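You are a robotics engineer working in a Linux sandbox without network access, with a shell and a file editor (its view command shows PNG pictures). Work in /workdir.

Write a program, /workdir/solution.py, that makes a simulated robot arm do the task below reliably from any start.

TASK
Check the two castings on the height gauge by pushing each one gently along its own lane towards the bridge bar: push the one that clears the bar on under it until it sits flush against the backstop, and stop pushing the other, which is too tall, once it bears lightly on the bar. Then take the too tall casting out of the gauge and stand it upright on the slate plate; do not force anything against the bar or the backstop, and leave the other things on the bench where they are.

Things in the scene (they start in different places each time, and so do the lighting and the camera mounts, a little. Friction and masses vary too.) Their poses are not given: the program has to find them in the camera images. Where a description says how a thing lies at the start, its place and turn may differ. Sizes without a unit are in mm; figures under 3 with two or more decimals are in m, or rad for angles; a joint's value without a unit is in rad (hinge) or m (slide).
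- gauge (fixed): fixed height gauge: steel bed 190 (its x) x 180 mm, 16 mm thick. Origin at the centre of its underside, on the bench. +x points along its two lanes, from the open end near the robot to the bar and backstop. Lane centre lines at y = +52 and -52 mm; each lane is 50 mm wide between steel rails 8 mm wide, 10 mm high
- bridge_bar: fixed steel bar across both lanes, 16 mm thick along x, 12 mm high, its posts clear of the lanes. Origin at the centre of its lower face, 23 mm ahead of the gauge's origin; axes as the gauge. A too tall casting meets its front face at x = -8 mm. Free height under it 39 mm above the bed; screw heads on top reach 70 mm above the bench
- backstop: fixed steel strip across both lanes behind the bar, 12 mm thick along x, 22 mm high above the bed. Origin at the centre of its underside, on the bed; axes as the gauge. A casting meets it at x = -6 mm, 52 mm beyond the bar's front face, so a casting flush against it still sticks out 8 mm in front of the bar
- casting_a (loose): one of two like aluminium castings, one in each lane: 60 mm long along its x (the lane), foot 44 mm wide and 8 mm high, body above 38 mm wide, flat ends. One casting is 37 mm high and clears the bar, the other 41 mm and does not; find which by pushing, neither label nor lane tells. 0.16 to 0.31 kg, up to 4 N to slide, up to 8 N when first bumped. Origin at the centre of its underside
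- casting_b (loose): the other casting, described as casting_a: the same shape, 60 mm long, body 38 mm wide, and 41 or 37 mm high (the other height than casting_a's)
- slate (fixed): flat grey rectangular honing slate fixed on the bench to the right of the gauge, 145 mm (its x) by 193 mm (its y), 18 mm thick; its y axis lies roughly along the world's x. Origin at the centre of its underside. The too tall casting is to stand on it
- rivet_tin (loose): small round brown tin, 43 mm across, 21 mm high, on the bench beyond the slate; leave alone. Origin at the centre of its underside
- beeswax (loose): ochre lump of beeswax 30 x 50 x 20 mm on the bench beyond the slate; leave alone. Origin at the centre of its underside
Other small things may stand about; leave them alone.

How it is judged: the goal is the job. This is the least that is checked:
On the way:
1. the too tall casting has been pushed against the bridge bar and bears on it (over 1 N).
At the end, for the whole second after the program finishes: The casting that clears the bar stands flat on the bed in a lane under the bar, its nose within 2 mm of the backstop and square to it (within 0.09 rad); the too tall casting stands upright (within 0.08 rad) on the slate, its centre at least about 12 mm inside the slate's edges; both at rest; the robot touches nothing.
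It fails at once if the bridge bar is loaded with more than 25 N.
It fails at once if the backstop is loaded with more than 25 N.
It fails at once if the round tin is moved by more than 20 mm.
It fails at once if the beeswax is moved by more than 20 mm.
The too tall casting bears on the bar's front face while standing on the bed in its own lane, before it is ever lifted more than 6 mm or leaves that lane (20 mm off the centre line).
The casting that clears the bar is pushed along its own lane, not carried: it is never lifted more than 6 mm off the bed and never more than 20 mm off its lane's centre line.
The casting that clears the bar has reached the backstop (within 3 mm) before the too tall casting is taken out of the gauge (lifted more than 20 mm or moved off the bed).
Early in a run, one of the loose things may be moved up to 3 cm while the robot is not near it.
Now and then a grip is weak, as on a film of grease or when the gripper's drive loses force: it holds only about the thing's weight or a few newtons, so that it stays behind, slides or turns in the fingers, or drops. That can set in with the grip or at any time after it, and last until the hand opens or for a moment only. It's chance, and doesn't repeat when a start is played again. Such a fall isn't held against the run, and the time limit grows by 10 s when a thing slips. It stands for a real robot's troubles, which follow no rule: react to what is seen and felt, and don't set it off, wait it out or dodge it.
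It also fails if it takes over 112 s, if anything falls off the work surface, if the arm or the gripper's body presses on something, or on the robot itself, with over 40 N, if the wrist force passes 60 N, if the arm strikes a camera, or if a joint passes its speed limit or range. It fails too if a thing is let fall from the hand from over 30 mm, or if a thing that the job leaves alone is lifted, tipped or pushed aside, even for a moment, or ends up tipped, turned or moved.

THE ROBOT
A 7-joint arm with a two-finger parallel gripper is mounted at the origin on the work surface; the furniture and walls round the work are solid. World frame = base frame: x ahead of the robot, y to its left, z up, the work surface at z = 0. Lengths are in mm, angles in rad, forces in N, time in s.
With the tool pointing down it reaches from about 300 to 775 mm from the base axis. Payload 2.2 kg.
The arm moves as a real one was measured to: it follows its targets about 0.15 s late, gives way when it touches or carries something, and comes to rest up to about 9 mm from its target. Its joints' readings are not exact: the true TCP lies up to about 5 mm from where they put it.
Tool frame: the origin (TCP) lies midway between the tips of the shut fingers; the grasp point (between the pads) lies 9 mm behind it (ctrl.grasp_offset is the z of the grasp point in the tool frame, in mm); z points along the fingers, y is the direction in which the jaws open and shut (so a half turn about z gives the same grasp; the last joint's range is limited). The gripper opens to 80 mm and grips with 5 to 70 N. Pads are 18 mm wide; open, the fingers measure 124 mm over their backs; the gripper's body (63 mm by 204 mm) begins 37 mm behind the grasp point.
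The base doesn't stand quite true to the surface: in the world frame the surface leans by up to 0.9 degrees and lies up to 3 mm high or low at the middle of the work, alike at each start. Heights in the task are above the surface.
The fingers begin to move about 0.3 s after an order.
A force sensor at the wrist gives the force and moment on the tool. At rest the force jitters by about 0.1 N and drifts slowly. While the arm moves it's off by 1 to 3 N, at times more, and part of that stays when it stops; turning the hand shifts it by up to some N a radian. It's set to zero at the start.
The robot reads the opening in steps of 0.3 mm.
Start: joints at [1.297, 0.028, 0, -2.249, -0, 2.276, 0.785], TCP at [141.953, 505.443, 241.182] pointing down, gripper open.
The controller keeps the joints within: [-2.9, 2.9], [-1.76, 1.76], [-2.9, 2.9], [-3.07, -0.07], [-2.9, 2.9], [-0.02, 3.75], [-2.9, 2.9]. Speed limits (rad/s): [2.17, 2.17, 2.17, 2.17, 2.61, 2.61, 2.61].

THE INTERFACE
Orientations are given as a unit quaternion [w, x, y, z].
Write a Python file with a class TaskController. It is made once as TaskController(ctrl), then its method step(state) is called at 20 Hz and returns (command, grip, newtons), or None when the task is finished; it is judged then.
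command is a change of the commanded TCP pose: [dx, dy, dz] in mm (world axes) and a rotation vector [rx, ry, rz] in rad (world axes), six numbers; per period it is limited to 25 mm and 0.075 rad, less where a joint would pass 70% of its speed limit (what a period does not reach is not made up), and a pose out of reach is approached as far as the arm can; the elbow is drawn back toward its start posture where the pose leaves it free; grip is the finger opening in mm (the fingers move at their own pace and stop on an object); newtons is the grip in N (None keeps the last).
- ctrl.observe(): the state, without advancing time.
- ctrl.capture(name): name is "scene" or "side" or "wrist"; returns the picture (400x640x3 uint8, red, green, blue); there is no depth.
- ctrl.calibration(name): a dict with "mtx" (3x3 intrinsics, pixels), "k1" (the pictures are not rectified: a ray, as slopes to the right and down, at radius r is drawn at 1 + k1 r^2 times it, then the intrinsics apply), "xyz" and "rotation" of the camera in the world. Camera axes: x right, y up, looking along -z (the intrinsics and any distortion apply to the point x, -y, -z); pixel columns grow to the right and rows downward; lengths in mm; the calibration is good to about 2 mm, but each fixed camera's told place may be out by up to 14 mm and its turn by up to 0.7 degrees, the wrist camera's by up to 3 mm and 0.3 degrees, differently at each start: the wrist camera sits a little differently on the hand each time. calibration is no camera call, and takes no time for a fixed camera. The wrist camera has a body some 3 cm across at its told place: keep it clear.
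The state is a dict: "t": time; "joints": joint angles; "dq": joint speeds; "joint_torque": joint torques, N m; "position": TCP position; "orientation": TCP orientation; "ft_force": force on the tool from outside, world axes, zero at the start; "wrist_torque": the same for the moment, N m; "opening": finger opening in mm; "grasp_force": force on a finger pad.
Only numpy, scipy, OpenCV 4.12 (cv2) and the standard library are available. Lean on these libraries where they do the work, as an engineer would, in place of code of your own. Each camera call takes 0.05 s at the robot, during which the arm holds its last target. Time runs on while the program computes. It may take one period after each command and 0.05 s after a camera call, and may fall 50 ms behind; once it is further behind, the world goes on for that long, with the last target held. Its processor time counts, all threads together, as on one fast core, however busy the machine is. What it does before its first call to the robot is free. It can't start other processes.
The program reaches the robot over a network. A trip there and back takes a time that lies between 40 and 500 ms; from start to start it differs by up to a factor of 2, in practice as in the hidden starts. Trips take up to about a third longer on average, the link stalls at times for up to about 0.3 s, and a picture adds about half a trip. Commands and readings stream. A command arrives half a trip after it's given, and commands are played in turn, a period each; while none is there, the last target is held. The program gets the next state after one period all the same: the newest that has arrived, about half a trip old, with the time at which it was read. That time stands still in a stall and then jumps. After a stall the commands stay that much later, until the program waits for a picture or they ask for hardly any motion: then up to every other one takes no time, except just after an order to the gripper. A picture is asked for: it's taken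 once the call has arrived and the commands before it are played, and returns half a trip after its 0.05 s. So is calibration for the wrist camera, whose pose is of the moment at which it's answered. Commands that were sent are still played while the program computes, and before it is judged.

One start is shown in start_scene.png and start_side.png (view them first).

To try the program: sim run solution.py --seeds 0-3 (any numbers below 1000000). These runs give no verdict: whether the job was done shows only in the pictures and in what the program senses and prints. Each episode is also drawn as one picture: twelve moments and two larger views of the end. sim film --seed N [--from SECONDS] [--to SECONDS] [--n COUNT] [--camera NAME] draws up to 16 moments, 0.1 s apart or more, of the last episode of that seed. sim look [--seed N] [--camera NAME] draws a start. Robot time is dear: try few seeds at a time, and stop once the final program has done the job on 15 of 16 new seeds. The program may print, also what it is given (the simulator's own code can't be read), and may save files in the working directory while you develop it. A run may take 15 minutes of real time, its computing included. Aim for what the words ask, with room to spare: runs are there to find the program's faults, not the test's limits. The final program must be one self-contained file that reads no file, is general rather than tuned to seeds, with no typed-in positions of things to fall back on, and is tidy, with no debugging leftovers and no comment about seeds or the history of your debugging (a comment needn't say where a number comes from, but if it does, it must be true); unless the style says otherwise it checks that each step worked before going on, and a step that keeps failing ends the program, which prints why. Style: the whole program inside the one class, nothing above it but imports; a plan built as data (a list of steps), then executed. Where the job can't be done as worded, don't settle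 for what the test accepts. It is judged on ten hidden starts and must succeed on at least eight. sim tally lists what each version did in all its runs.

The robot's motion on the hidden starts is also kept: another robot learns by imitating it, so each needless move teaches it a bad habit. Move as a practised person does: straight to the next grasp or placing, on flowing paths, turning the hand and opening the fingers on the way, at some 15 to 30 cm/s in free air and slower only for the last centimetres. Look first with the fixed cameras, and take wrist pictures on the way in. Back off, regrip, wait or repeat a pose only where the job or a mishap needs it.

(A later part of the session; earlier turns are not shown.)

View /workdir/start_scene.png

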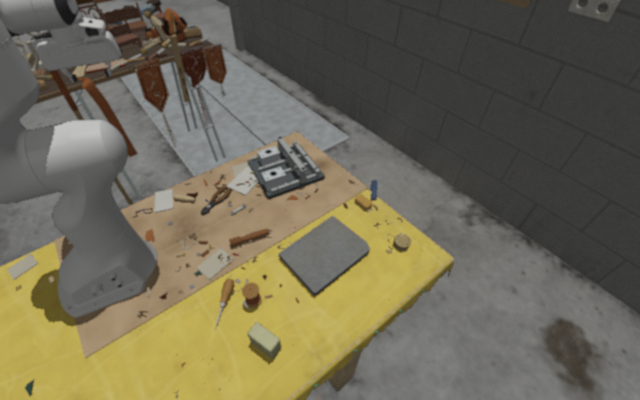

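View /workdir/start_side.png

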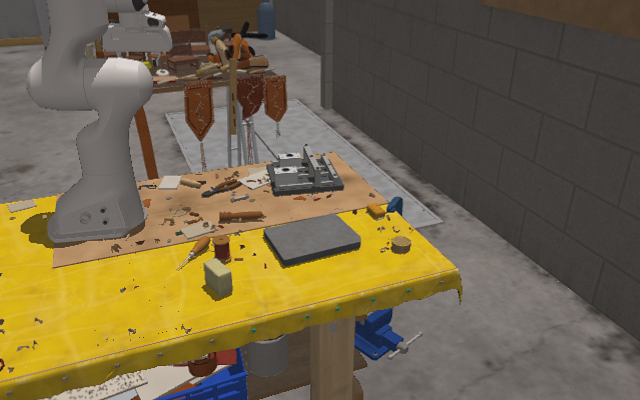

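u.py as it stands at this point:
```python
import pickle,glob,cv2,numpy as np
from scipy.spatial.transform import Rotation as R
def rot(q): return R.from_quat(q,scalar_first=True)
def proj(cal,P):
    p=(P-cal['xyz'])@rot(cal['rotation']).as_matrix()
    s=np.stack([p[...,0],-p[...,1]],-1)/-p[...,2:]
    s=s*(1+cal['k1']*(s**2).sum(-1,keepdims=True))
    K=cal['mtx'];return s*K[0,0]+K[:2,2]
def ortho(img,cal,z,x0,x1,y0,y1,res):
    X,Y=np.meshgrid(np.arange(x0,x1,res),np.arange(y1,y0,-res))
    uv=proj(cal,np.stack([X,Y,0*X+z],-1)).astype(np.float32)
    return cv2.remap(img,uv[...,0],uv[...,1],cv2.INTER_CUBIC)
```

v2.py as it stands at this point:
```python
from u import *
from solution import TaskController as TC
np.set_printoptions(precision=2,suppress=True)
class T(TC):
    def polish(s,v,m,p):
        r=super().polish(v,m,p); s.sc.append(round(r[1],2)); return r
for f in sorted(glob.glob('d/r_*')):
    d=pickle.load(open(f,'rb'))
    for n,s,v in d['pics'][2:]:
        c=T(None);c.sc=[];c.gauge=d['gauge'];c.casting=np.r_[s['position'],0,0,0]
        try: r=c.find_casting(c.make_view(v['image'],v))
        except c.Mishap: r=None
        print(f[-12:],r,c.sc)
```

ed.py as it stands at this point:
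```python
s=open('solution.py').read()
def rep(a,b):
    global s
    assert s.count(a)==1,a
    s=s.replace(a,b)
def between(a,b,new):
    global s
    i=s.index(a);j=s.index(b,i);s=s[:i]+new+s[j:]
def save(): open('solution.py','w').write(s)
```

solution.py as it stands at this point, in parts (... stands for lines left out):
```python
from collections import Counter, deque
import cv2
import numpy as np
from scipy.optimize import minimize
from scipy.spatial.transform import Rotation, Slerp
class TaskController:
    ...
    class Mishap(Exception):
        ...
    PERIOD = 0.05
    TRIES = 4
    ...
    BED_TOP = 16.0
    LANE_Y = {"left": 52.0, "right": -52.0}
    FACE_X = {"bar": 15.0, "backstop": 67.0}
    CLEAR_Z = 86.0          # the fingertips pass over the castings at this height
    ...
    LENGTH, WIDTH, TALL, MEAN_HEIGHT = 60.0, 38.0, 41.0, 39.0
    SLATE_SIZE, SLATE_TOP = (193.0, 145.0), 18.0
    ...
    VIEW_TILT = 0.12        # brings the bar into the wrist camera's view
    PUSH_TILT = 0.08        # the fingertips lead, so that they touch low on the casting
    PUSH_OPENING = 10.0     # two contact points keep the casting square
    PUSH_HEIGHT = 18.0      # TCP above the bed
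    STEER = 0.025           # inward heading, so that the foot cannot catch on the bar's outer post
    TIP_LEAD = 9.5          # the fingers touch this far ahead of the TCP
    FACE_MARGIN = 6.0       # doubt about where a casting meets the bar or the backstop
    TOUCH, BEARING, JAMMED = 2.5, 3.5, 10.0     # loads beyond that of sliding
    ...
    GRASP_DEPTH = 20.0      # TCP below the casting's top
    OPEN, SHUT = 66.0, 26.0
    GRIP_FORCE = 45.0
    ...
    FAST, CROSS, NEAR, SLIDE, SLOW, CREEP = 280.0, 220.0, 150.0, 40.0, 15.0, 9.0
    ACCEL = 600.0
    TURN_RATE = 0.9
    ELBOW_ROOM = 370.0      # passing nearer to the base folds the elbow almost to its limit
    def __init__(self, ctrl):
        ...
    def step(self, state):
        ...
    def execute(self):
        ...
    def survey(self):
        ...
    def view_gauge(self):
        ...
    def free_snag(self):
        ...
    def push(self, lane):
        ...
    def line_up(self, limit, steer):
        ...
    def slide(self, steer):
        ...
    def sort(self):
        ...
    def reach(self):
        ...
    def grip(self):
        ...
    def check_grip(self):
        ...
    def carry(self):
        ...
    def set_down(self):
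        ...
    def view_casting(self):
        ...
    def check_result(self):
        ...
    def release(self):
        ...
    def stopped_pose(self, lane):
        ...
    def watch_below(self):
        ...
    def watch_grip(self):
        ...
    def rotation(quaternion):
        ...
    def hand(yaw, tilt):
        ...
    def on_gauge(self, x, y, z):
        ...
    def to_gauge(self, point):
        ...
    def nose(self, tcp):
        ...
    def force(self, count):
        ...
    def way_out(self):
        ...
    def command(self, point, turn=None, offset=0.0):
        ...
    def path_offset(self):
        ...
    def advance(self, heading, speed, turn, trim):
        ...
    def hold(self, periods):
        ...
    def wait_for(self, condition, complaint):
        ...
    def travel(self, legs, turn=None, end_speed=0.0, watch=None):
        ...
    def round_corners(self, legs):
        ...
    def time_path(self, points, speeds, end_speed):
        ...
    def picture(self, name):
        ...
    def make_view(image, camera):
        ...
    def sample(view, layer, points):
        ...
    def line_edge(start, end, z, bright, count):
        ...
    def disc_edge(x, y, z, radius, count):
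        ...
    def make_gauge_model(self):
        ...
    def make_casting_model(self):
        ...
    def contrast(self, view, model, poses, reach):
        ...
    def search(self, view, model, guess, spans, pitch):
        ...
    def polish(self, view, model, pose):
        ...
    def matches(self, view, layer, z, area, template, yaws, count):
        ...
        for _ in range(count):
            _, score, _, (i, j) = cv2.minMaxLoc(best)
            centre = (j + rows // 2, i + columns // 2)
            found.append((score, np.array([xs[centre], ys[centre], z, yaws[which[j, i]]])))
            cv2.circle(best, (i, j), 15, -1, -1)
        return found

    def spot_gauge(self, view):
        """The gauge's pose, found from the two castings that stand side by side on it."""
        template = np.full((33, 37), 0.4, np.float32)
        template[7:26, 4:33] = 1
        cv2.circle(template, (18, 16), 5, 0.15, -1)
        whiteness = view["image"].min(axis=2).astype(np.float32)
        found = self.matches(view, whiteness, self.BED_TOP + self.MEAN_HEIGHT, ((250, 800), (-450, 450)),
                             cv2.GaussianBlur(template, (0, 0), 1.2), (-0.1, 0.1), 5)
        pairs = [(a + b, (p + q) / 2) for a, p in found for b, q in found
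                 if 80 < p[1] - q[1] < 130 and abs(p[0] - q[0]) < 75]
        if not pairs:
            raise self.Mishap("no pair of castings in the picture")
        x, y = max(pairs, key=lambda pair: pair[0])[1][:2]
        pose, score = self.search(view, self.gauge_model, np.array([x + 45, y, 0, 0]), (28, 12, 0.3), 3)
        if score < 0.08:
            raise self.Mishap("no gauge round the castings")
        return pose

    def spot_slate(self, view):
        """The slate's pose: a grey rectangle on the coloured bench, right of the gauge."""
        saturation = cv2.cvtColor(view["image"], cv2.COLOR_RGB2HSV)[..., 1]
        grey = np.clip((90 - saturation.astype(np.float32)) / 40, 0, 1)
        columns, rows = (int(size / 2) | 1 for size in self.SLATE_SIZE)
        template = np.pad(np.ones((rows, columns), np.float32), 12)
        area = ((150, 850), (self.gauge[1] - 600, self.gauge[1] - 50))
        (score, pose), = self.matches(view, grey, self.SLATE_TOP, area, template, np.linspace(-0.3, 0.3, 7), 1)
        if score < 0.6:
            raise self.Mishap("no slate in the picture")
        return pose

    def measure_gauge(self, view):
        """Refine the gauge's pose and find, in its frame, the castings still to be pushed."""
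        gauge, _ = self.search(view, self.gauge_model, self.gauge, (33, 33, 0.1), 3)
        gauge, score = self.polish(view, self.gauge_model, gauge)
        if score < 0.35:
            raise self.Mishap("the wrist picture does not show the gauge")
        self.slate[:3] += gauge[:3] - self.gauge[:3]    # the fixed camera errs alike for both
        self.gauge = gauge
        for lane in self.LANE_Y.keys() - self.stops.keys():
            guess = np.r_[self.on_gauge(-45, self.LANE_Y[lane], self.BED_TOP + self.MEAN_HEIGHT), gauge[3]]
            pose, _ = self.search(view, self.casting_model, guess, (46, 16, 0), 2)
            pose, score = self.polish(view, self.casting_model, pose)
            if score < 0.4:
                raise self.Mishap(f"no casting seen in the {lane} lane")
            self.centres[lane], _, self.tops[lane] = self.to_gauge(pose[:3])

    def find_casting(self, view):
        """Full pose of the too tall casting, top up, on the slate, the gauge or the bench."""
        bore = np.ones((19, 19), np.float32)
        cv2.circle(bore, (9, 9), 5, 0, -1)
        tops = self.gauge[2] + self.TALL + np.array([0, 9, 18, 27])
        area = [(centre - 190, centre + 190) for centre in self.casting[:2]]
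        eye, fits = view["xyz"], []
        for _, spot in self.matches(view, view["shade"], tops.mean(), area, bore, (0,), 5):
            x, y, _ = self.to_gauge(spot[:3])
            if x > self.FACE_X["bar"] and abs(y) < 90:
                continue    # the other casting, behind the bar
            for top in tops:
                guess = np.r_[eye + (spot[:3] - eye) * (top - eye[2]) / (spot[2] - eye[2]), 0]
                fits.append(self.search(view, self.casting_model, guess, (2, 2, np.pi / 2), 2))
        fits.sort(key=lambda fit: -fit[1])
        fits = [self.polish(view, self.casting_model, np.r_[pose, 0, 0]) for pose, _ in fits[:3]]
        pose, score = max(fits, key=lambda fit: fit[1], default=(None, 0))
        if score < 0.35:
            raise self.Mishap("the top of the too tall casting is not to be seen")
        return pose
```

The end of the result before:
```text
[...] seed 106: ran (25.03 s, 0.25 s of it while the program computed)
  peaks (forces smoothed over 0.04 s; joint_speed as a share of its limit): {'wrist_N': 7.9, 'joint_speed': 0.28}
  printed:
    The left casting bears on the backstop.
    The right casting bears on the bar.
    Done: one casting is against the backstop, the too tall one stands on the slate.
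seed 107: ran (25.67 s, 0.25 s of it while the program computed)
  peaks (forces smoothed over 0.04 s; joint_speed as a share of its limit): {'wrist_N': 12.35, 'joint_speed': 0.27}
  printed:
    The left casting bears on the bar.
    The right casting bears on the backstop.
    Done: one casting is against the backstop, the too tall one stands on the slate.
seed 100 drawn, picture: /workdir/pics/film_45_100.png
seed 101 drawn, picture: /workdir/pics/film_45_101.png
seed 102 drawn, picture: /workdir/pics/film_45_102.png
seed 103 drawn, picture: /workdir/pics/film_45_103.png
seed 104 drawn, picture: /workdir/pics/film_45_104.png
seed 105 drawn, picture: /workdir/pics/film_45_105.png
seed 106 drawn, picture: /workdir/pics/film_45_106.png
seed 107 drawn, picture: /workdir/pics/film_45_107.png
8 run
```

```bash
cd /workdir; sim run solution.py --seeds 108-115 | grep -v drawn; python3 - <<'E'
import cv2,glob,numpy as np
o=[]
for k in range(100,116):
    im=cv2.imread(glob.glob('pics/film_*_%d.png'%k)[-1])
    t=cv2.resize(im[675+130:675+350,600+200:600+440],(480,440),interpolation=cv2.INTER_CUBIC);cv2.putText(t,str(k),(5,25),0,.8,(0,0,255),2);o.append(t)
cv2.imwrite('a.png',np.vstack([np.hstack(o[i:i+4]) for i in range(0,16,4)]))
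E
```

View /workdir/a.png

```text
seed 108: ran (25.42 s, 0.28 s of it while the program computed)
  peaks (forces smoothed over 0.04 s; joint_speed as a share of its limit): {'wrist_N': 8.11, 'joint_speed': 0.28}
  printed:
    The left casting bears on the bar.
    The right casting bears on the backstop.
    Done: one casting is against the backstop, the too tall one stands on the slate.
seed 109: ran (24.73 s, 0.27 s of it while the program computed)
  peaks (forces smoothed over 0.04 s; joint_speed as a share of its limit): {'wrist_N': 7.25, 'joint_speed': 0.27}
  printed:
    The left casting bears on the backstop.
    The right casting bears on the bar.
    Done: one casting is against the backstop, the too tall one stands on the slate.
seed 110: ran (26.13 s, 0.23 s of it while the program computed)
  peaks (forces smoothed over 0.04 s; joint_speed as a share of its limit): {'wrist_N': 11.41, 'joint_speed': 0.29}
  printed:
    The left casting bears on the backstop.
    The right casting bears on the bar.
    Done: one casting is against the backstop, the too tall one stands on the slate.
seed 111: ran (8.87 s, 0.22 s of it while the program computed)
  peaks (forces smoothed over 0.04 s; joint_speed as a share of its limit): {'wrist_N': 1.21, 'joint_speed': 0.28}
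  printed:
    4.1 s, view gauge: the wrist picture does not show the gauge
    5.3 s, view gauge: the wrist picture does not show the gauge
    6.3 s, view gauge: the wrist picture does not show the gauge
    7.4 s, view gauge: the wrist picture does not show the gauge
    Giving up: 'view gauge' failed 4 times.
seed 112: ran (25.2 s, 0.26 s of it while the program computed)
  peaks (forces smoothed over 0.04 s; joint_speed as a share of its limit): {'wrist_N': 6.79, 'joint_speed': 0.24}
  printed:
    The left casting bears on the backstop.
    The right casting bears on the bar.
    Done: one casting is against the backstop, the too tall one stands on the slate.
seed 113: ran (25.67 s, 0.28 s of it while the program computed)
  peaks (forces smoothed over 0.04 s; joint_speed as a share of its limit): {'wrist_N': 9.69, 'joint_speed': 0.29}
  printed:
    The left casting bears on the bar.
    The right casting bears on the backstop.
    Done: one casting is against the backstop, the too tall one stands on the slate.
seed 114: ran (24.55 s, 0.22 s of it while the program computed)
  peaks (forces smoothed over 0.04 s; joint_speed as a share of its limit): {'wrist_N': 7.03, 'joint_speed': 0.29}
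  printed:
    The left casting bears on the backstop.
    The right casting bears on the bar.
    Done: one casting is against the backstop, the too tall one stands on the slate.
seed 115: ran (26.02 s, 0.26 s of it while the program computed)
  peaks (forces smoothed over 0.04 s; joint_speed as a share of its limit): {'wrist_N': 8.5, 'joint_speed': 0.28}
  printed:
    The left casting bears on the bar.
    The right casting bears on the backstop.
    Done: one casting is against the backstop, the too tall one stands on the slate.
8 run
```

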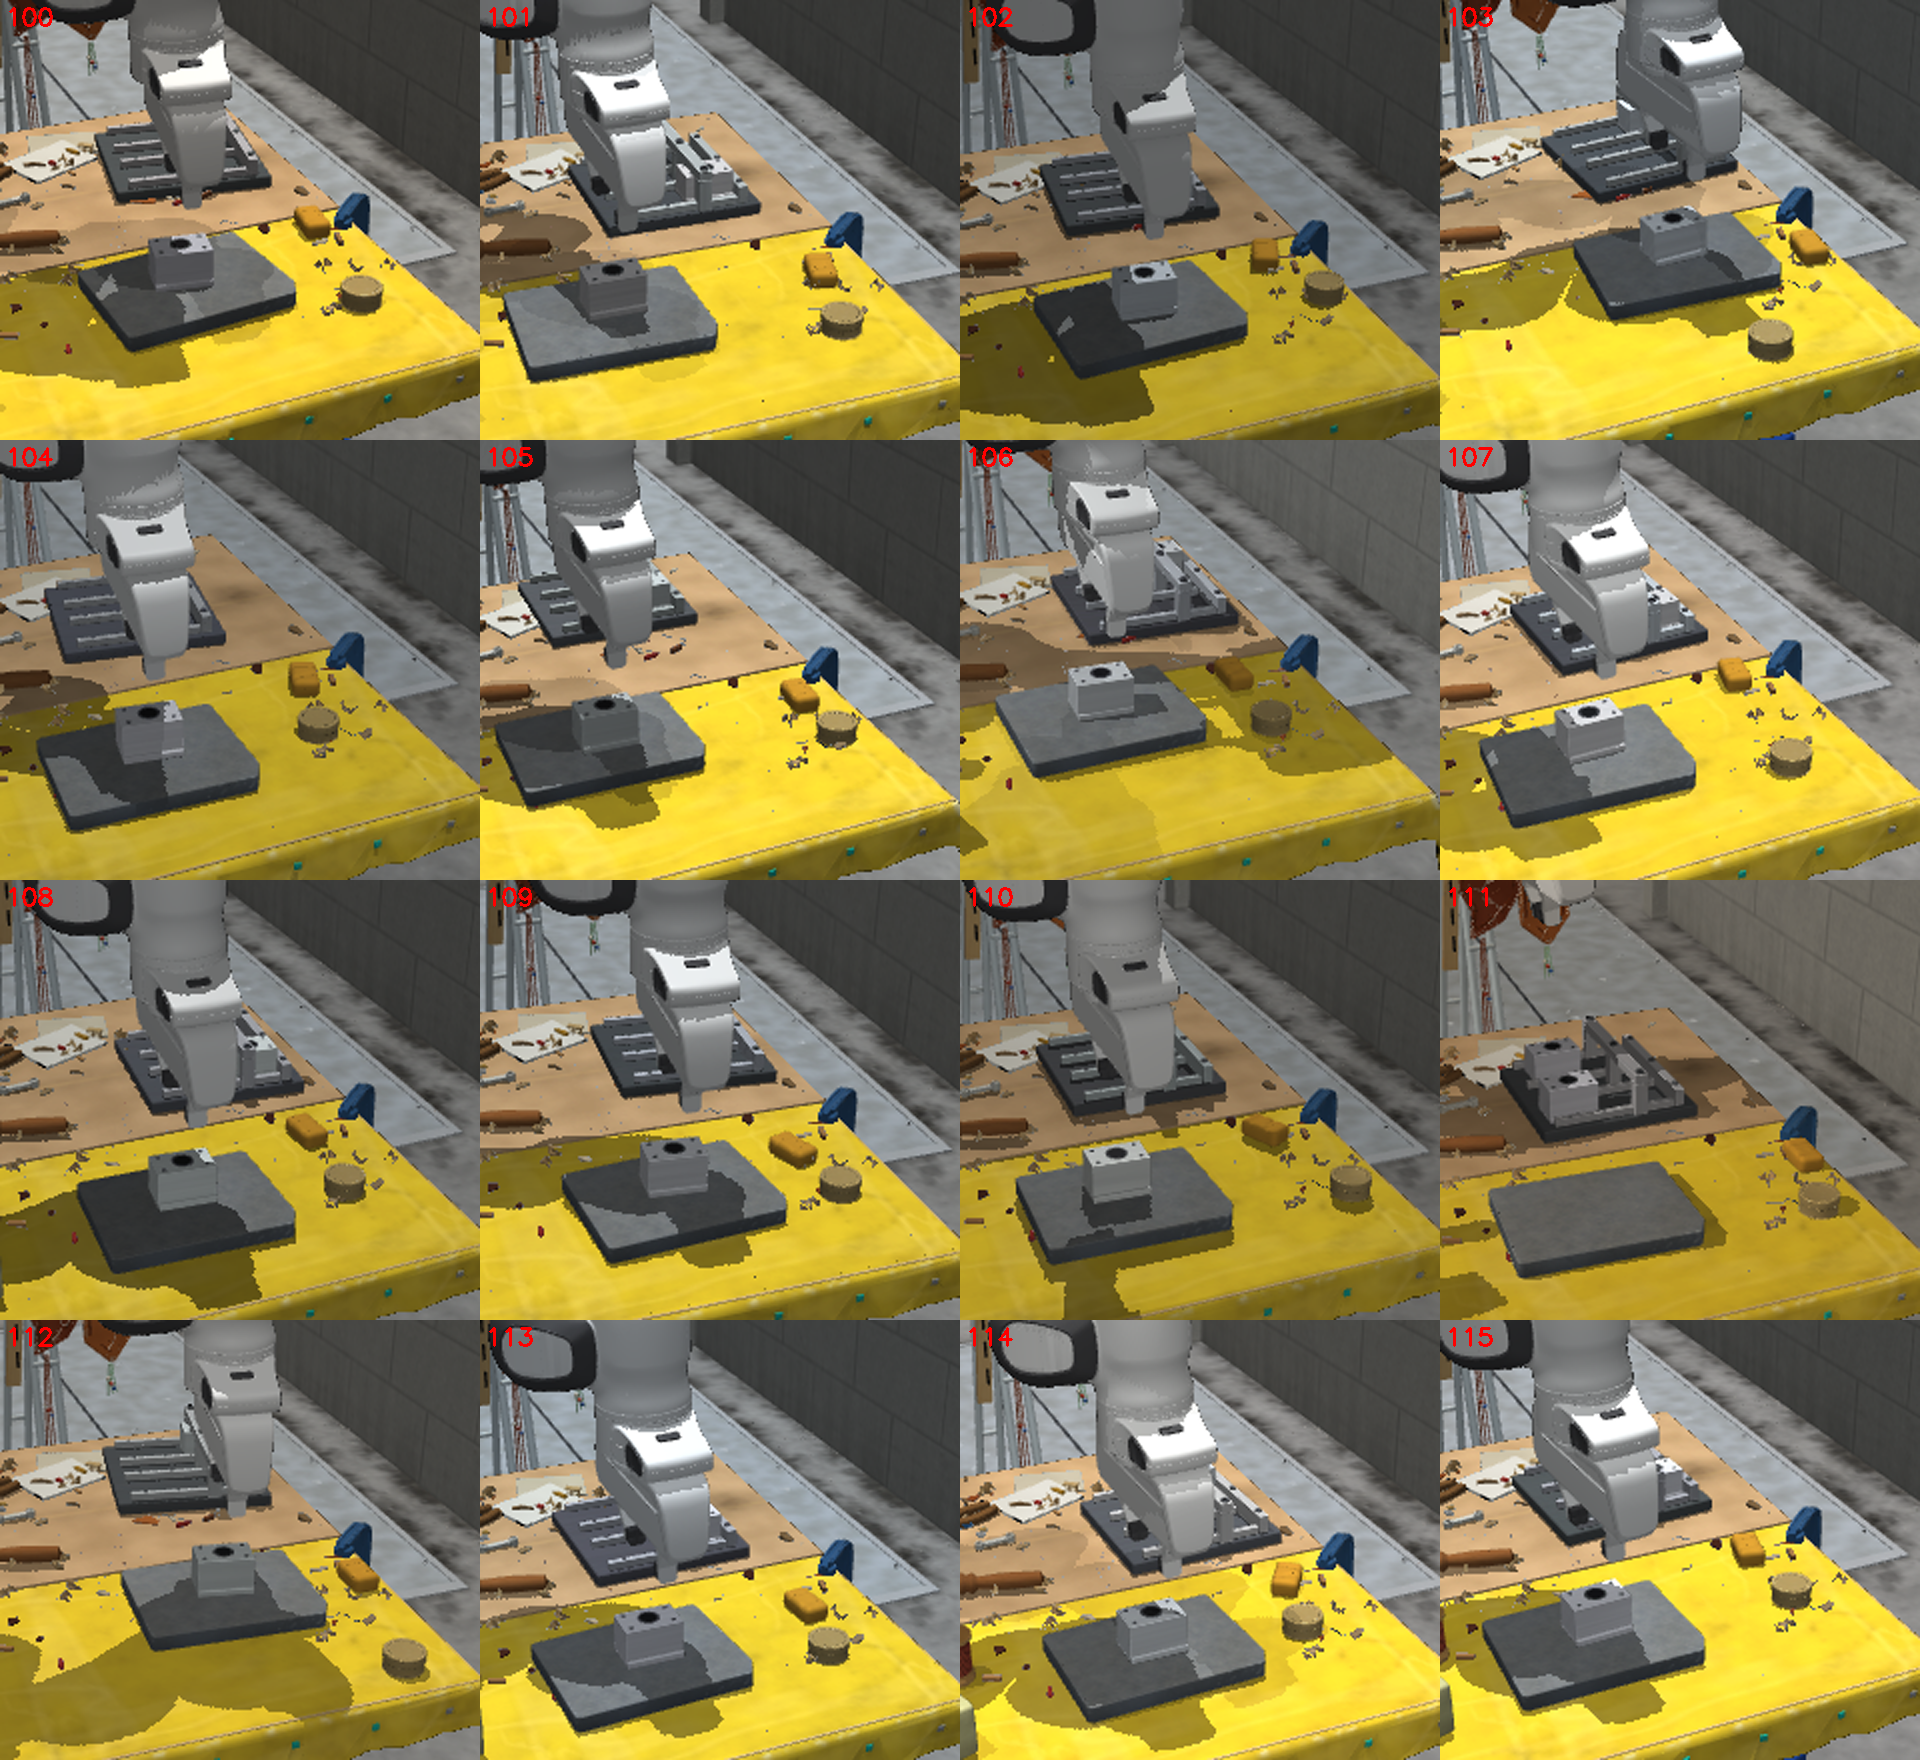

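```bash
cd /workdir; mv d/r_* d/old; cat solution.py tail.py > dev.py; sim run dev.py --seeds 111; cat > v2.py <<'E'
from u import *
from solution import TaskController as TC
np.set_printoptions(precision=2,suppress=True)
def draw(v,model,pose):
    im=v['image'].copy();cal=dict(v,rotation=v['rotation'].as_quat(scalar_first=True))
    for u,w in proj(cal,R.from_euler('z',pose[3]).apply(model[:,0])+pose[:3]): im[int(np.clip(round(w),0,399)),int(np.clip(round(u),0,639))]=(255,0,0)
    return im
d=pickle.load(open(glob.glob('d/r_*')[0],'rb'));c=TC(None)
vs=[c.make_view(p[2]['image'],p[2]) for p in d['pics']]
g=c.spot_gauge(vs[0]);print(g)
p,s=c.search(vs[1],c.gauge_model,g,(33,33,.1),3);print(p,s);p,s=c.polish(vs[1],c.gauge_model,p);print(p,s)
cv2.imwrite('a.png',np.hstack([cv2.resize(draw(vs[0],c.gauge_model,g)[120:220,220:340],(960,800)),cv2.resize(draw(vs[1],c.gauge_model,p)[:,140:620],(960,800))])[...,::-1])
E
python3 v2.py
```

View /workdir/a.png

```text
seed 111: ran (8.87 s, 0.23 s of it while the program computed)
  peaks (forces smoothed over 0.04 s; joint_speed as a share of its limit): {'wrist_N': 1.2, 'joint_speed': 0.28}
  printed:
    4.1 s, view gauge: the wrist picture does not show the gauge
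    5.2 s, view gauge: the wrist picture does not show the gauge
    6.3 s, view gauge: the wrist picture does not show the gauge
    7.4 s, view gauge: the wrist picture does not show the gauge
    Giving up: 'view gauge' failed 4 times.
    /workdir/d/r_1799220308715376.pkl
seed 111 drawn, picture: /workdir/pics/film_54_111.png
1 run
[ 468.33 -142.      0.      0.13]
[ 471.33 -124.      0.      0.03] 0.19366662
[ 470.92 -124.51   -0.49    0.04] 0.15946975350379944
```

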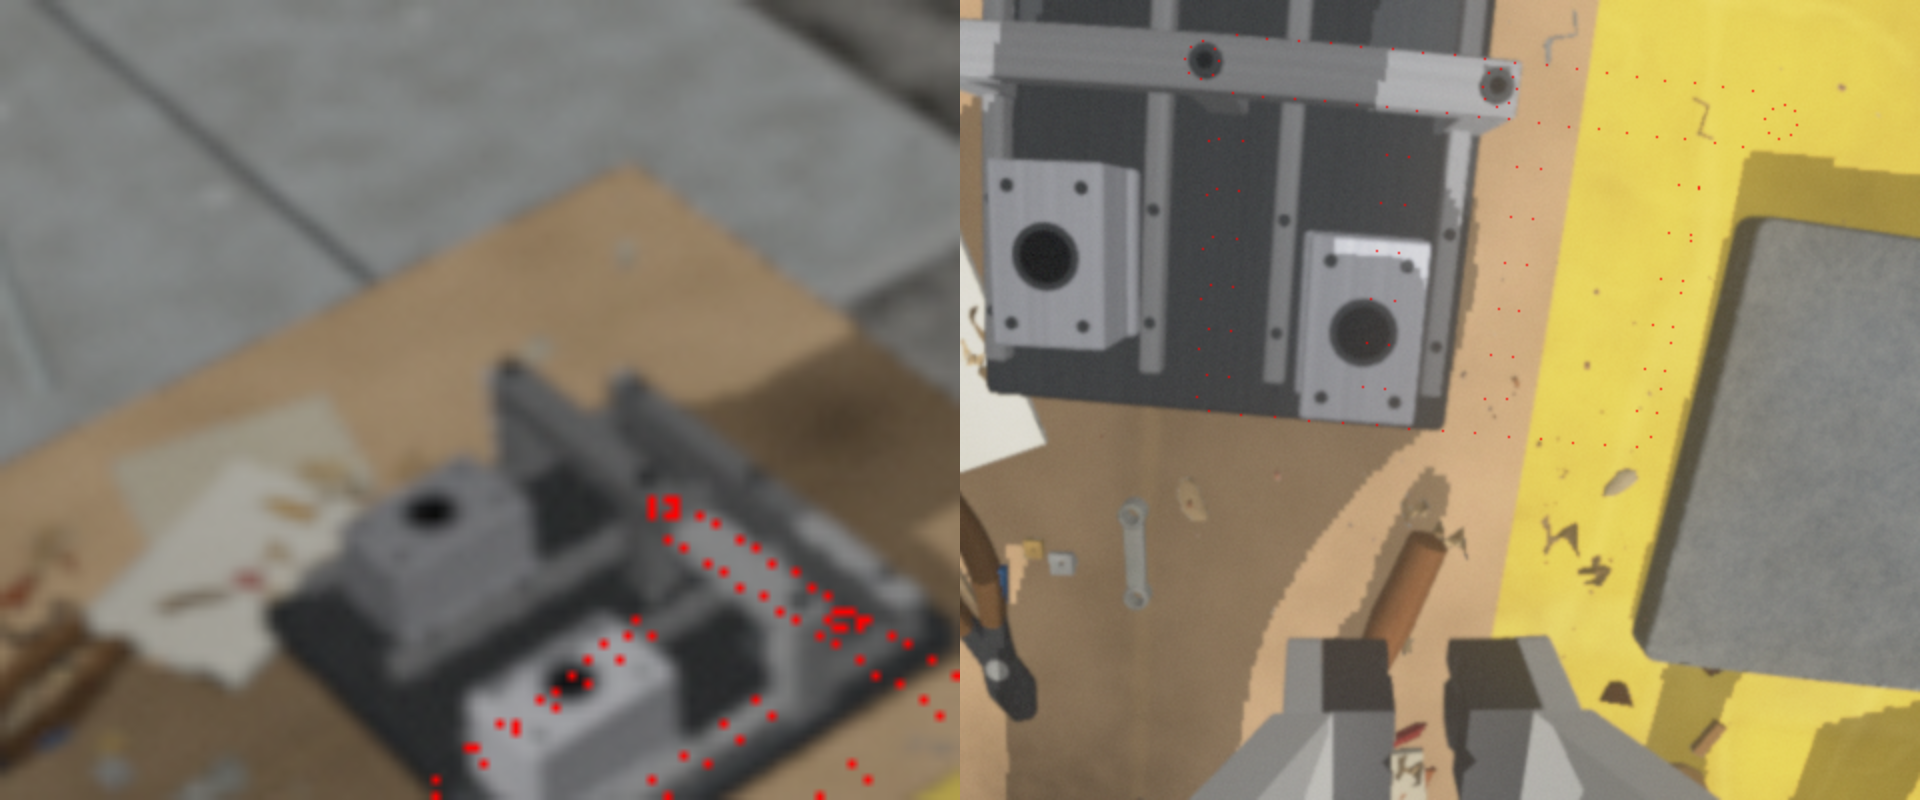

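```bash
cd /workdir; python3 - <<'E'
from ed import *
between("    def spot_gauge(","    def spot_slate(",'''    def spot_bores(self, view, z, area, count):
        """Likeliest places (score, pose) of a casting's dark bore, which shows in light and shadow alike."""
        template = np.ones((17, 17), np.float32)
        cv2.circle(template, (8, 8), 5, 0, -1)
        return self.matches(view, view["shade"], z, area, cv2.GaussianBlur(template, (0, 0), 1.2), (0,), count)

    def spot_gauge(self, view):
        """The gauge's pose: try it round each likely pair of bores that are a lane's spacing apart."""
        found = self.spot_bores(view, self.BED_TOP + self.MEAN_HEIGHT, ((250, 800), (-450, 450)), 16)
        pairs = [(a + b, (p + q) / 2) for a, p in found for b, q in found
                 if 80 < p[1] - q[1] < 130 and abs(p[0] - q[0]) < 75]
        pairs.sort(key=lambda pair: -pair[0])
        fits = [self.search(view, self.gauge_model, np.array([x + 45, y, 0, 0]), (28, 12, 0.3), 3)
                for _, (x, y, _, _) in pairs[:4]]
        pose, score = max(fits, key=lambda fit: fit[1], default=(None, 0))
        if score < 0.1:
            raise self.Mishap("no gauge with two castings in the picture")
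        return pose

''')
rep('''        bore = np.ones((19, 19), np.float32)
        cv2.circle(bore, (9, 9), 5, 0, -1)
''','')
rep('self.matches(view, view["shade"], tops.mean(), area, bore, (0,), 5)','self.spot_bores(view, tops.mean(), area, 6)')
save()
E
cat > v2.py <<'E'
from u import *
from solution import TaskController as TC
np.set_printoptions(precision=2,suppress=True,linewidth=200)
class T(TC):
    def search(s,*a):
        r=super().search(*a); s.sc.append(r[1]); return r
    def spot_bores(s,*a):
        s.b=super().spot_bores(*a); return s.b
seen=set()
for f in sorted(glob.glob('d/r_*')+glob.glob('d/old/r_*')):
    d=pickle.load(open(f,'rb'));c=T(None);c.sc=[];v=d['pics'][0][2]
    for n,s,w in d['pics'][2:]:
        if 'inj' and len(d['log'])>420 and s is d['pics'][-1][1]:
            c.gauge=d['gauge'];c.casting=np.r_[s['position'],0,0,0]
            try: c.find_casting(c.make_view(w['image'],w))
            except c.Mishap: print('   not found',f)
    k=tuple(v['xyz'].round())
    if k in seen: continue
    seen.add(k);c.sc=[];v=c.make_view(v['image'],v)
    g=c.spot_gauge(v);c.gauge=g
    ranks=[(i,round(a,2)) for i,(a,p) in enumerate(c.b) if -80<c.to_gauge(p[:3])[0]<-15 and abs(abs(c.to_gauge(p[:3])[1])-52)<14]
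    print(g-d['gauge'],np.array(c.sc),ranks,round(c.b[2][0],2),round(c.b[-1][0],2))
E
python3 v2.py
```

```text
[-1.46 -0.13  0.95 -0.05] [0.2  0.04 0.04 0.06] [(0, 0.96), (1, 0.94)] 0.92 0.8
[-2.79 -8.87  0.08 -0.04] [0.2  0.07 0.02 0.04] [(0, 0.94), (1, 0.93)] 0.92 0.8
[-15.65   3.48   3.94  -0.04] [0.23 0.04 0.07 0.07] [(0, 0.96), (1, 0.94)] 0.91 0.8
[-10.67  -4.75   1.02  -0.03] [0.28 0.16 0.04 0.02] [(0, 0.94), (1, 0.92)] 0.9 0.79
[-1.25 13.09 -1.43 -0.03] [0.22 0.04 0.04 0.05] [(0, 0.95), (1, 0.95)] 0.92 0.82
[-12.67  -4.02   0.21  -0.05] [0.25 0.04 0.03 0.07] [(0, 0.96), (1, 0.94)] 0.93 0.8
[  3.95 -10.76   1.65  -0.02] [0.21 0.03 0.07 0.08] [(0, 0.95), (1, 0.94)] 0.94 0.79
[-11.23   9.54  -0.4   -0.01] [0.23 0.05 0.05 0.02] [(0, 0.94), (1, 0.94)] 0.93 0.8
[ -8.87 -11.21  -0.37  -0.03] [0.26 0.04 0.04 0.05] [(0, 0.95), (1, 0.94)] 0.92 0.8
[ 2.5   8.58  2.12 -0.02] [0.16 0.04 0.03 0.06] [(0, 0.95), (1, 0.95)] 0.92 0.8
[-20.75 -12.79   0.34  -0.02] [0.27 0.05 0.04 0.02] [(0, 0.95), (2, 0.91)] 0.91 0.79
[-10.93   1.13   0.25  -0.02] [0.26 0.07 0.03 0.02] [(0, 0.94), (1, 0.93)] 0.93 0.79
[-11.01  12.62   1.05  -0.03] [0.16 0.04 0.03 0.02] [(0, 0.97), (1, 0.96)] 0.9 0.8
[-6.92  6.8  -1.85 -0.02] [0.21 0.03 0.07 0.05] [(0, 0.95), (2, 0.92)] 0.92 0.81
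[-2.18  0.01  0.14 -0.02] [0.3  0.05 0.04 0.08] [(0, 0.95), (1, 0.93)] 0.92 0.8
[ 1.14 -7.64 -0.03 -0.03] [0.22 0.12 0.07 0.02] [(0, 0.94), (1, 0.94)] 0.91 0.81
   not found d/old/r_1799219983594272.pkl
[ -8.71 -14.23  -0.67  -0.02] [0.27 0.09 0.02 0.03] [(0, 0.95), (1, 0.93)] 0.93 0.79
[-25.86  -2.24   2.29   0.01] [0.24 0.14 0.06 0.1 ] [(0, 0.95), (1, 0.93)] 0.93 0.81
[ -1.78 -12.79  -0.12  -0.03] [0.17 0.09 0.04 0.06] [(0, 0.96), (1, 0.94)] 0.93 0.82
[ -8.44 101.     0.    -0.1 ] [0.19 0.04 0.05 0.04] [(0, 0.96), (4, 0.88)] 0.91 0.81
```

```bash
cd /workdir; sed -i 's/if score < 0.1:/if score < 0.08:/' solution.py; cat solution.py tail.py > dev.py; sim run dev.py --seeds 111 | grep -v drawn
```

```text
seed 111: ran (26.13 s, 0.37 s of it while the program computed)
  peaks (forces smoothed over 0.04 s; joint_speed as a share of its limit): {'wrist_N': 11.2, 'joint_speed': 0.31}
  printed:
    gauge [471.23 -41.54  -0.     0.05] [11.35 -0.54 -0.    0.01] {'right': (-53.0, 56.3), 'left': (-37.1, 54.3)} [0.46, 0.51, 0.72]
    The left casting bears on the backstop.
    The right casting bears on the bar.
    {'left': 68.0, 'right': 13.0}
    found [ 370.89 -302.89   60.15    0.04   -0.02   -0.01] slate [ 377.35 -305.54   18.      0.  ] [0.73, 0.73, 0.73]
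    Done: one casting is against the backstop, the too tall one stands on the slate.
    /workdir/d/r_1799220371815201.pkl
1 run
```

```bash
cd /workdir; python3 - <<'E'
from ed import *
rep('''        if score < 0.35:
            raise self.Mishap("the wrist''','''        if score < 0.3:
            raise self.Mishap("the wrist''')
rep("if score < 0.4:","if score < 0.3:")
save()
E
sim run solution.py --seeds 200-215 | grep -v -e drawn -e printed: -e 'bears on'; python3 - <<'E'
import cv2,glob,numpy as np
o=[]
for k in range(200,216):
    im=cv2.imread(glob.glob('pics/film_*_%d.png'%k)[-1])
    t=cv2.resize(im[675+130:675+350,600+200:600+440],(480,440),interpolation=cv2.INTER_CUBIC);cv2.putText(t,str(k),(5,25),0,.8,(0,0,255),2);o.append(t)
cv2.imwrite('a.png',np.vstack([np.hstack(o[i:i+4]) for i in range(0,16,4)]))
E
sim tally | tail -20
```

View /workdir/a.png

```text
seed 200: ran (25.24 s, 0.28 s of it while the program computed)
  peaks (forces smoothed over 0.04 s; joint_speed as a share of its limit): {'wrist_N': 8.82, 'joint_speed': 0.26}
    Done: one casting is against the backstop, the too tall one stands on the slate.
seed 201: ran (26.19 s, 0.37 s of it while the program computed)
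  peaks (forces smoothed over 0.04 s; joint_speed as a share of its limit): {'wrist_N': 9.33, 'joint_speed': 0.27}
    Done: one casting is against the backstop, the too tall one stands on the slate.
seed 202: ran (26.36 s, 0.36 s of it while the program computed)
  peaks (forces smoothed over 0.04 s; joint_speed as a share of its limit): {'wrist_N': 9.22, 'joint_speed': 0.31}
    Done: one casting is against the backstop, the too tall one stands on the slate.
seed 203: ran (25.85 s, 0.31 s of it while the program computed)
  peaks (forces smoothed over 0.04 s; joint_speed as a share of its limit): {'wrist_N': 6.55, 'joint_speed': 0.24}
    Done: one casting is against the backstop, the too tall one stands on the slate.
seed 204: ran (25.02 s, 0.31 s of it while the program computed)
  peaks (forces smoothed over 0.04 s; joint_speed as a share of its limit): {'wrist_N': 6.22, 'joint_speed': 0.25}
    Done: one casting is against the backstop, the too tall one stands on the slate.
seed 205: ran (24.07 s, 0.3 s of it while the program computed)
  peaks (forces smoothed over 0.04 s; joint_speed as a share of its limit): {'wrist_N': 8.69, 'joint_speed': 0.29}
    Done: one casting is against the backstop, the too tall one stands on the slate.
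seed 206: ran (24.78 s, 0.34 s of it while the program computed)
  peaks (forces smoothed over 0.04 s; joint_speed as a share of its limit): {'wrist_N': 12.83, 'joint_speed': 0.29}
    Done: one casting is against the backstop, the too tall one stands on the slate.
seed 207: ran (24.12 s, 0.33 s of it while the program computed)
  peaks (forces smoothed over 0.04 s; joint_speed as a share of its limit): {'wrist_N': 8.91, 'joint_speed': 0.28}
    Done: one casting is against the backstop, the too tall one stands on the slate.
seed 208: ran (25.43 s, 0.32 s of it while the program computed)
  peaks (forces smoothed over 0.04 s; joint_speed as a share of its limit): {'wrist_N': 8.23, 'joint_speed': 0.27}
    Done: one casting is against the backstop, the too tall one stands on the slate.
seed 209: ran (26.03 s, 0.26 s of it while the program computed)
  peaks (forces smoothed over 0.04 s; joint_speed as a share of its limit): {'wrist_N': 13.69, 'joint_speed': 0.26}
    Done: one casting is against the backstop, the too tall one stands on the slate.
seed 210: ran (26.47 s, 0.33 s of it while the program computed)
  peaks (forces smoothed over 0.04 s; joint_speed as a share of its limit): {'wrist_N': 12.6, 'joint_speed': 0.26}
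    Done: one casting is against the backstop, the too tall one stands on the slate.
seed 211: ran (26.75 s, 0.33 s of it while the program computed)
  peaks (forces smoothed over 0.04 s; joint_speed as a share of its limit): {'wrist_N': 11.65, 'joint_speed': 0.31}
    Done: one casting is against the backstop, the too tall one stands on the slate.
seed 212: ran (26.72 s, 0.32 s of it while the program computed)
  peaks (forces smoothed over 0.04 s; joint_speed as a share of its limit): {'wrist_N': 10.68, 'joint_speed': 0.29}
    Done: one casting is against the backstop, the too tall one stands on the slate.
seed 213: ran (26.45 s, 0.33 s of it while the program computed)
  peaks (forces smoothed over 0.04 s; joint_speed as a share of its limit): {'wrist_N': 10.9, 'joint_speed': 0.29}
    Done: one casting is against the backstop, the too tall one stands on the slate.
seed 214: ran (25.3 s, 0.33 s of it while the program computed)
  peaks (forces smoothed over 0.04 s; joint_speed as a share of its limit): {'wrist_N': 8.12, 'joint_speed': 0.29}
    Done: one casting is against the backstop, the too tall one stands on the slate.
seed 215: ran (25.12 s, 0.33 s of it while the program computed)
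  peaks (forces smoothed over 0.04 s; joint_speed as a share of its limit): {'wrist_N': 7.7, 'joint_speed': 0.26}
    Done: one casting is against the backstop, the too tall one stands on the slate.
16 run
versions 1-1: 6 runs
version 2, probe.py: 4 runs, on seeds 0-3; peak wrist force 1 N, highest fall 0 mm, largest shift of a thing to be left alone 0 mm
version 3, dev.py: 2 runs, on seeds 0-1; peak wrist force 22 N, highest fall 0 mm, largest shift of a thing to be left alone 0 mm
version 4, dev.py: 4 runs, on seeds 4-7; peak wrist force 27 N, highest fall 0 mm, largest shift of a thing to be left alone 0 mm
version 5, dev.py: 4 runs, on seeds 6-9; peak wrist force 11 N, highest fall 0 mm, largest shift of a thing to be left alone 0 mm
version 6, dev.py: 6 runs, on seeds 9-14; peak wrist force 11 N, highest fall 0 mm, largest shift of a thing to be left alone 0 mm
version 7, dev2.py: 6 runs, on seeds 15-20; peak wrist force 17 N, highest fall 42 mm, largest shift of a thing to be left alone 0 mm
version 8, dev2.py: 3 runs, on seeds 7-9; peak wrist force 12 N, highest fall 0 mm, largest shift of a thing to be left alone 0 mm
version 9, dev2.py: 2 runs, on seeds 9-10; peak wrist force 34 N, highest fall 0 mm, largest shift of a thing to be left alone 0 mm
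version 10, solution.py: 16 runs, on seeds 100-115; peak wrist force 13 N, highest fall 0 mm, largest shift of a thing to be left alone 0 mm
version 11, dev.py: 1 runs, on seeds 111; peak wrist force 1 N, highest fall 0 mm, largest shift of a thing to be left alone 0 mm
version 12, dev.py: 1 runs, on seeds 111; peak wrist force 11 N, highest fall 0 mm, largest shift of a thing to be left alone 0 mm
version 13, solution.py as it stands: 16 runs, on seeds 200-215; peak wrist force 14 N, highest fall 0 mm, largest shift of a thing to be left alone 0 mm
```

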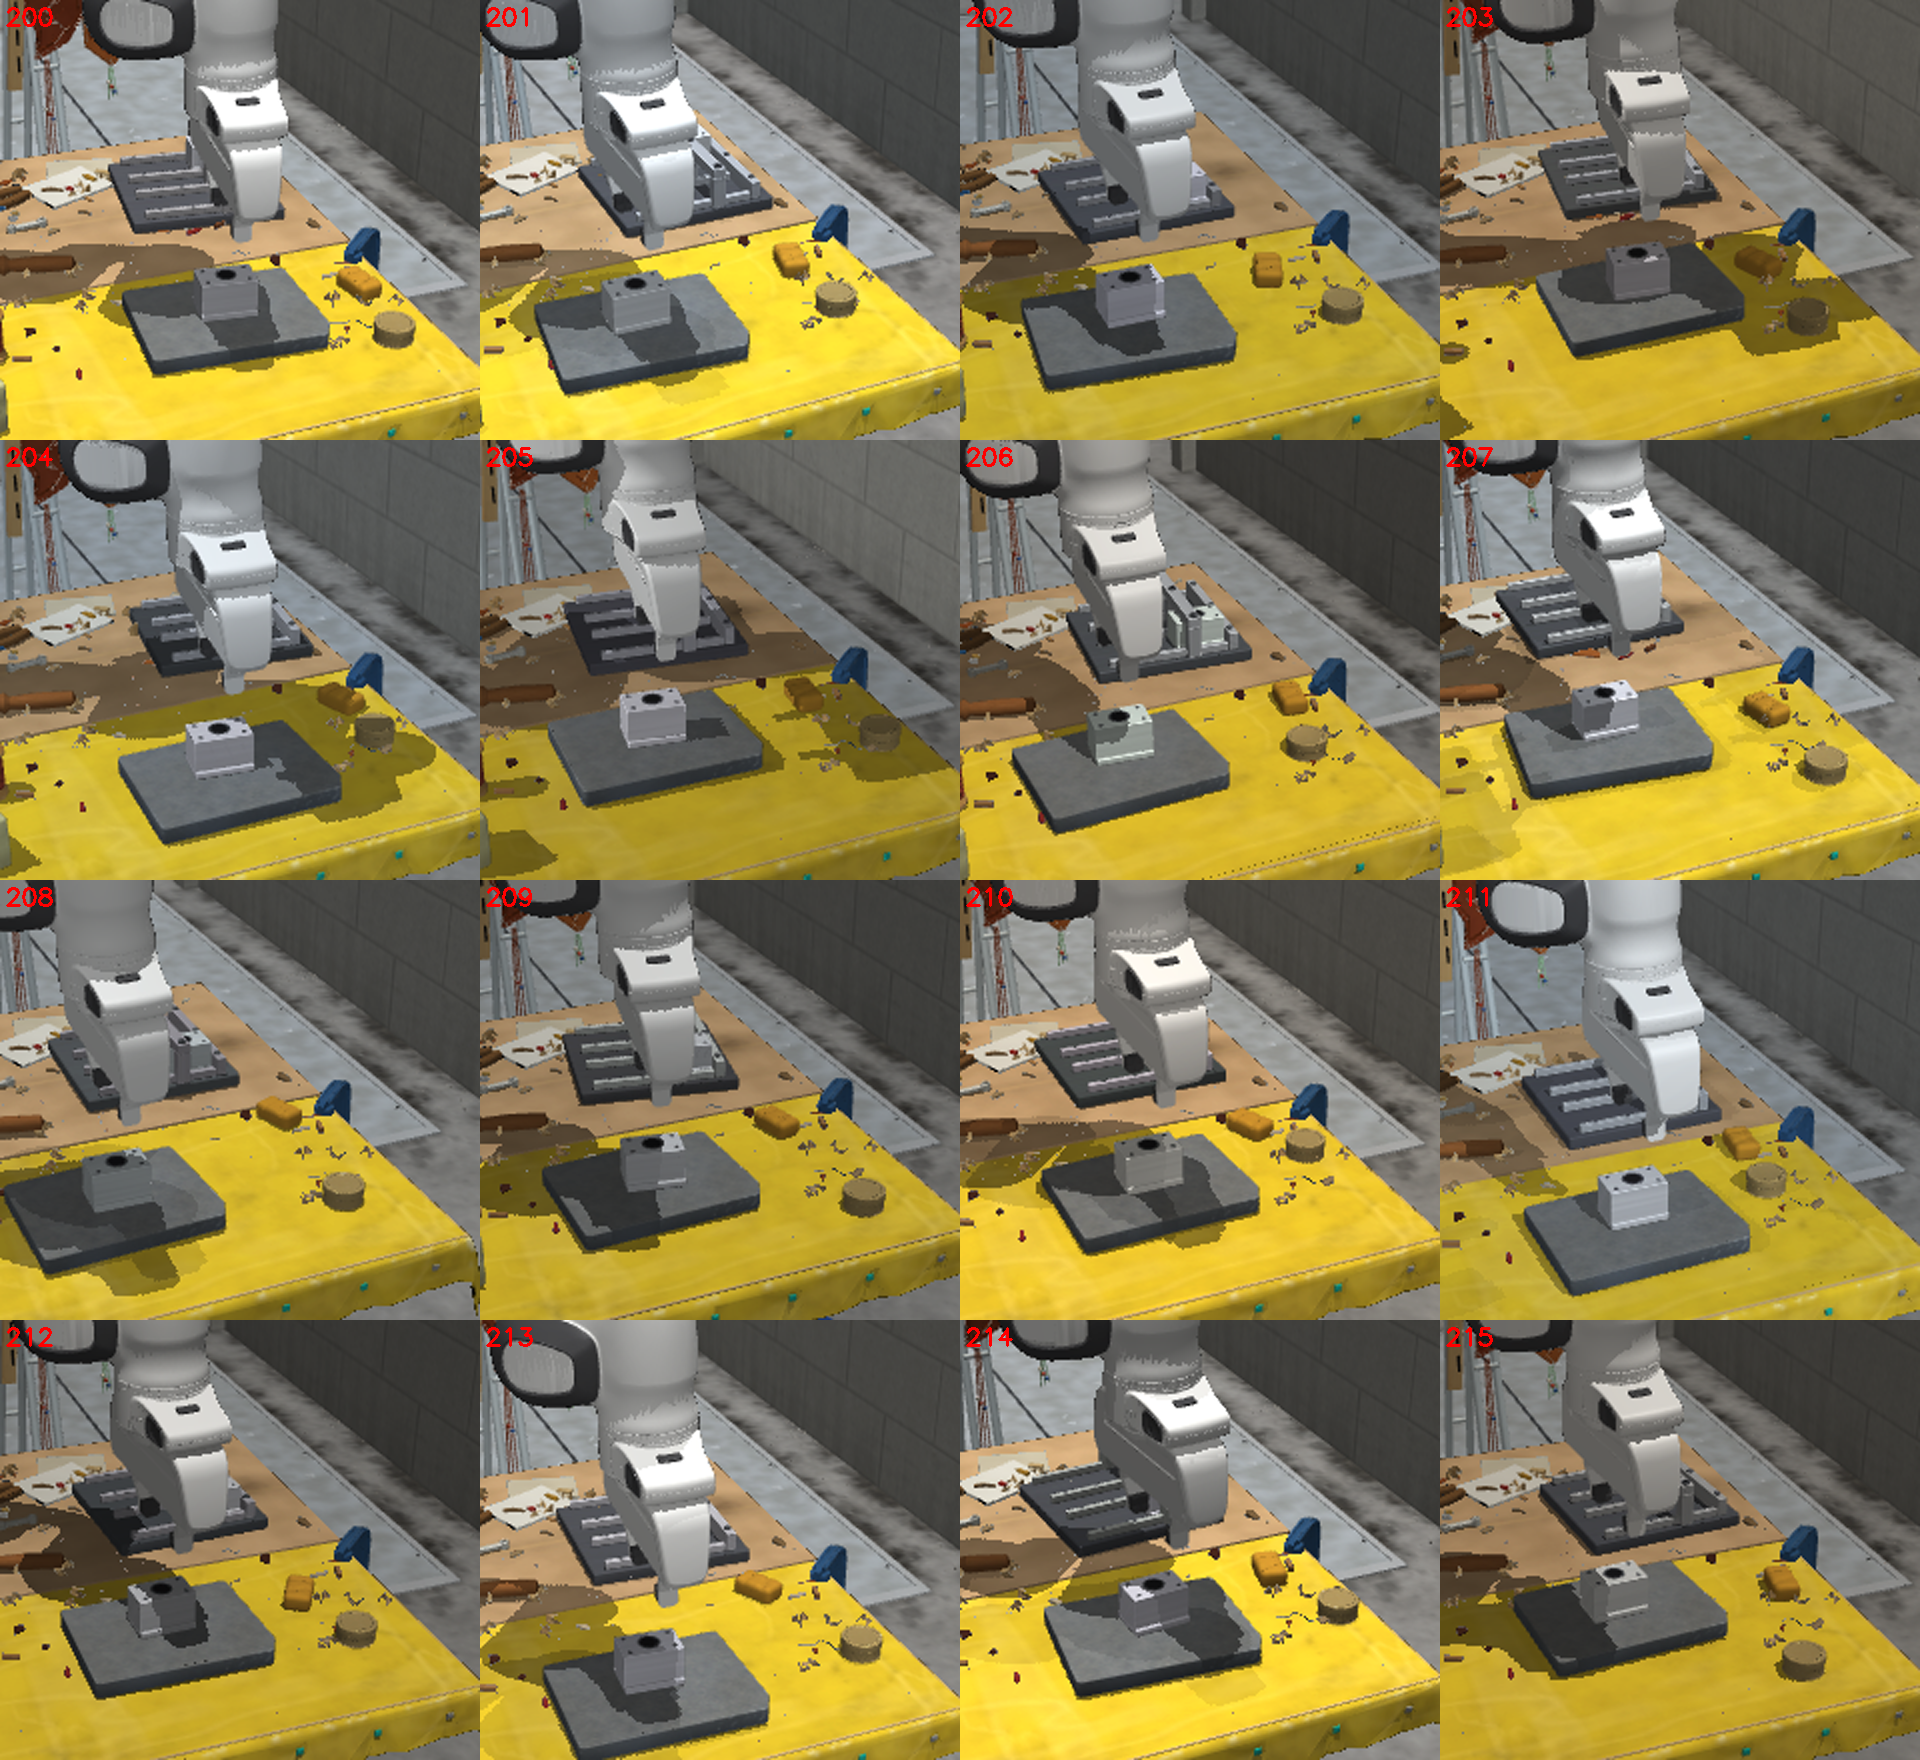

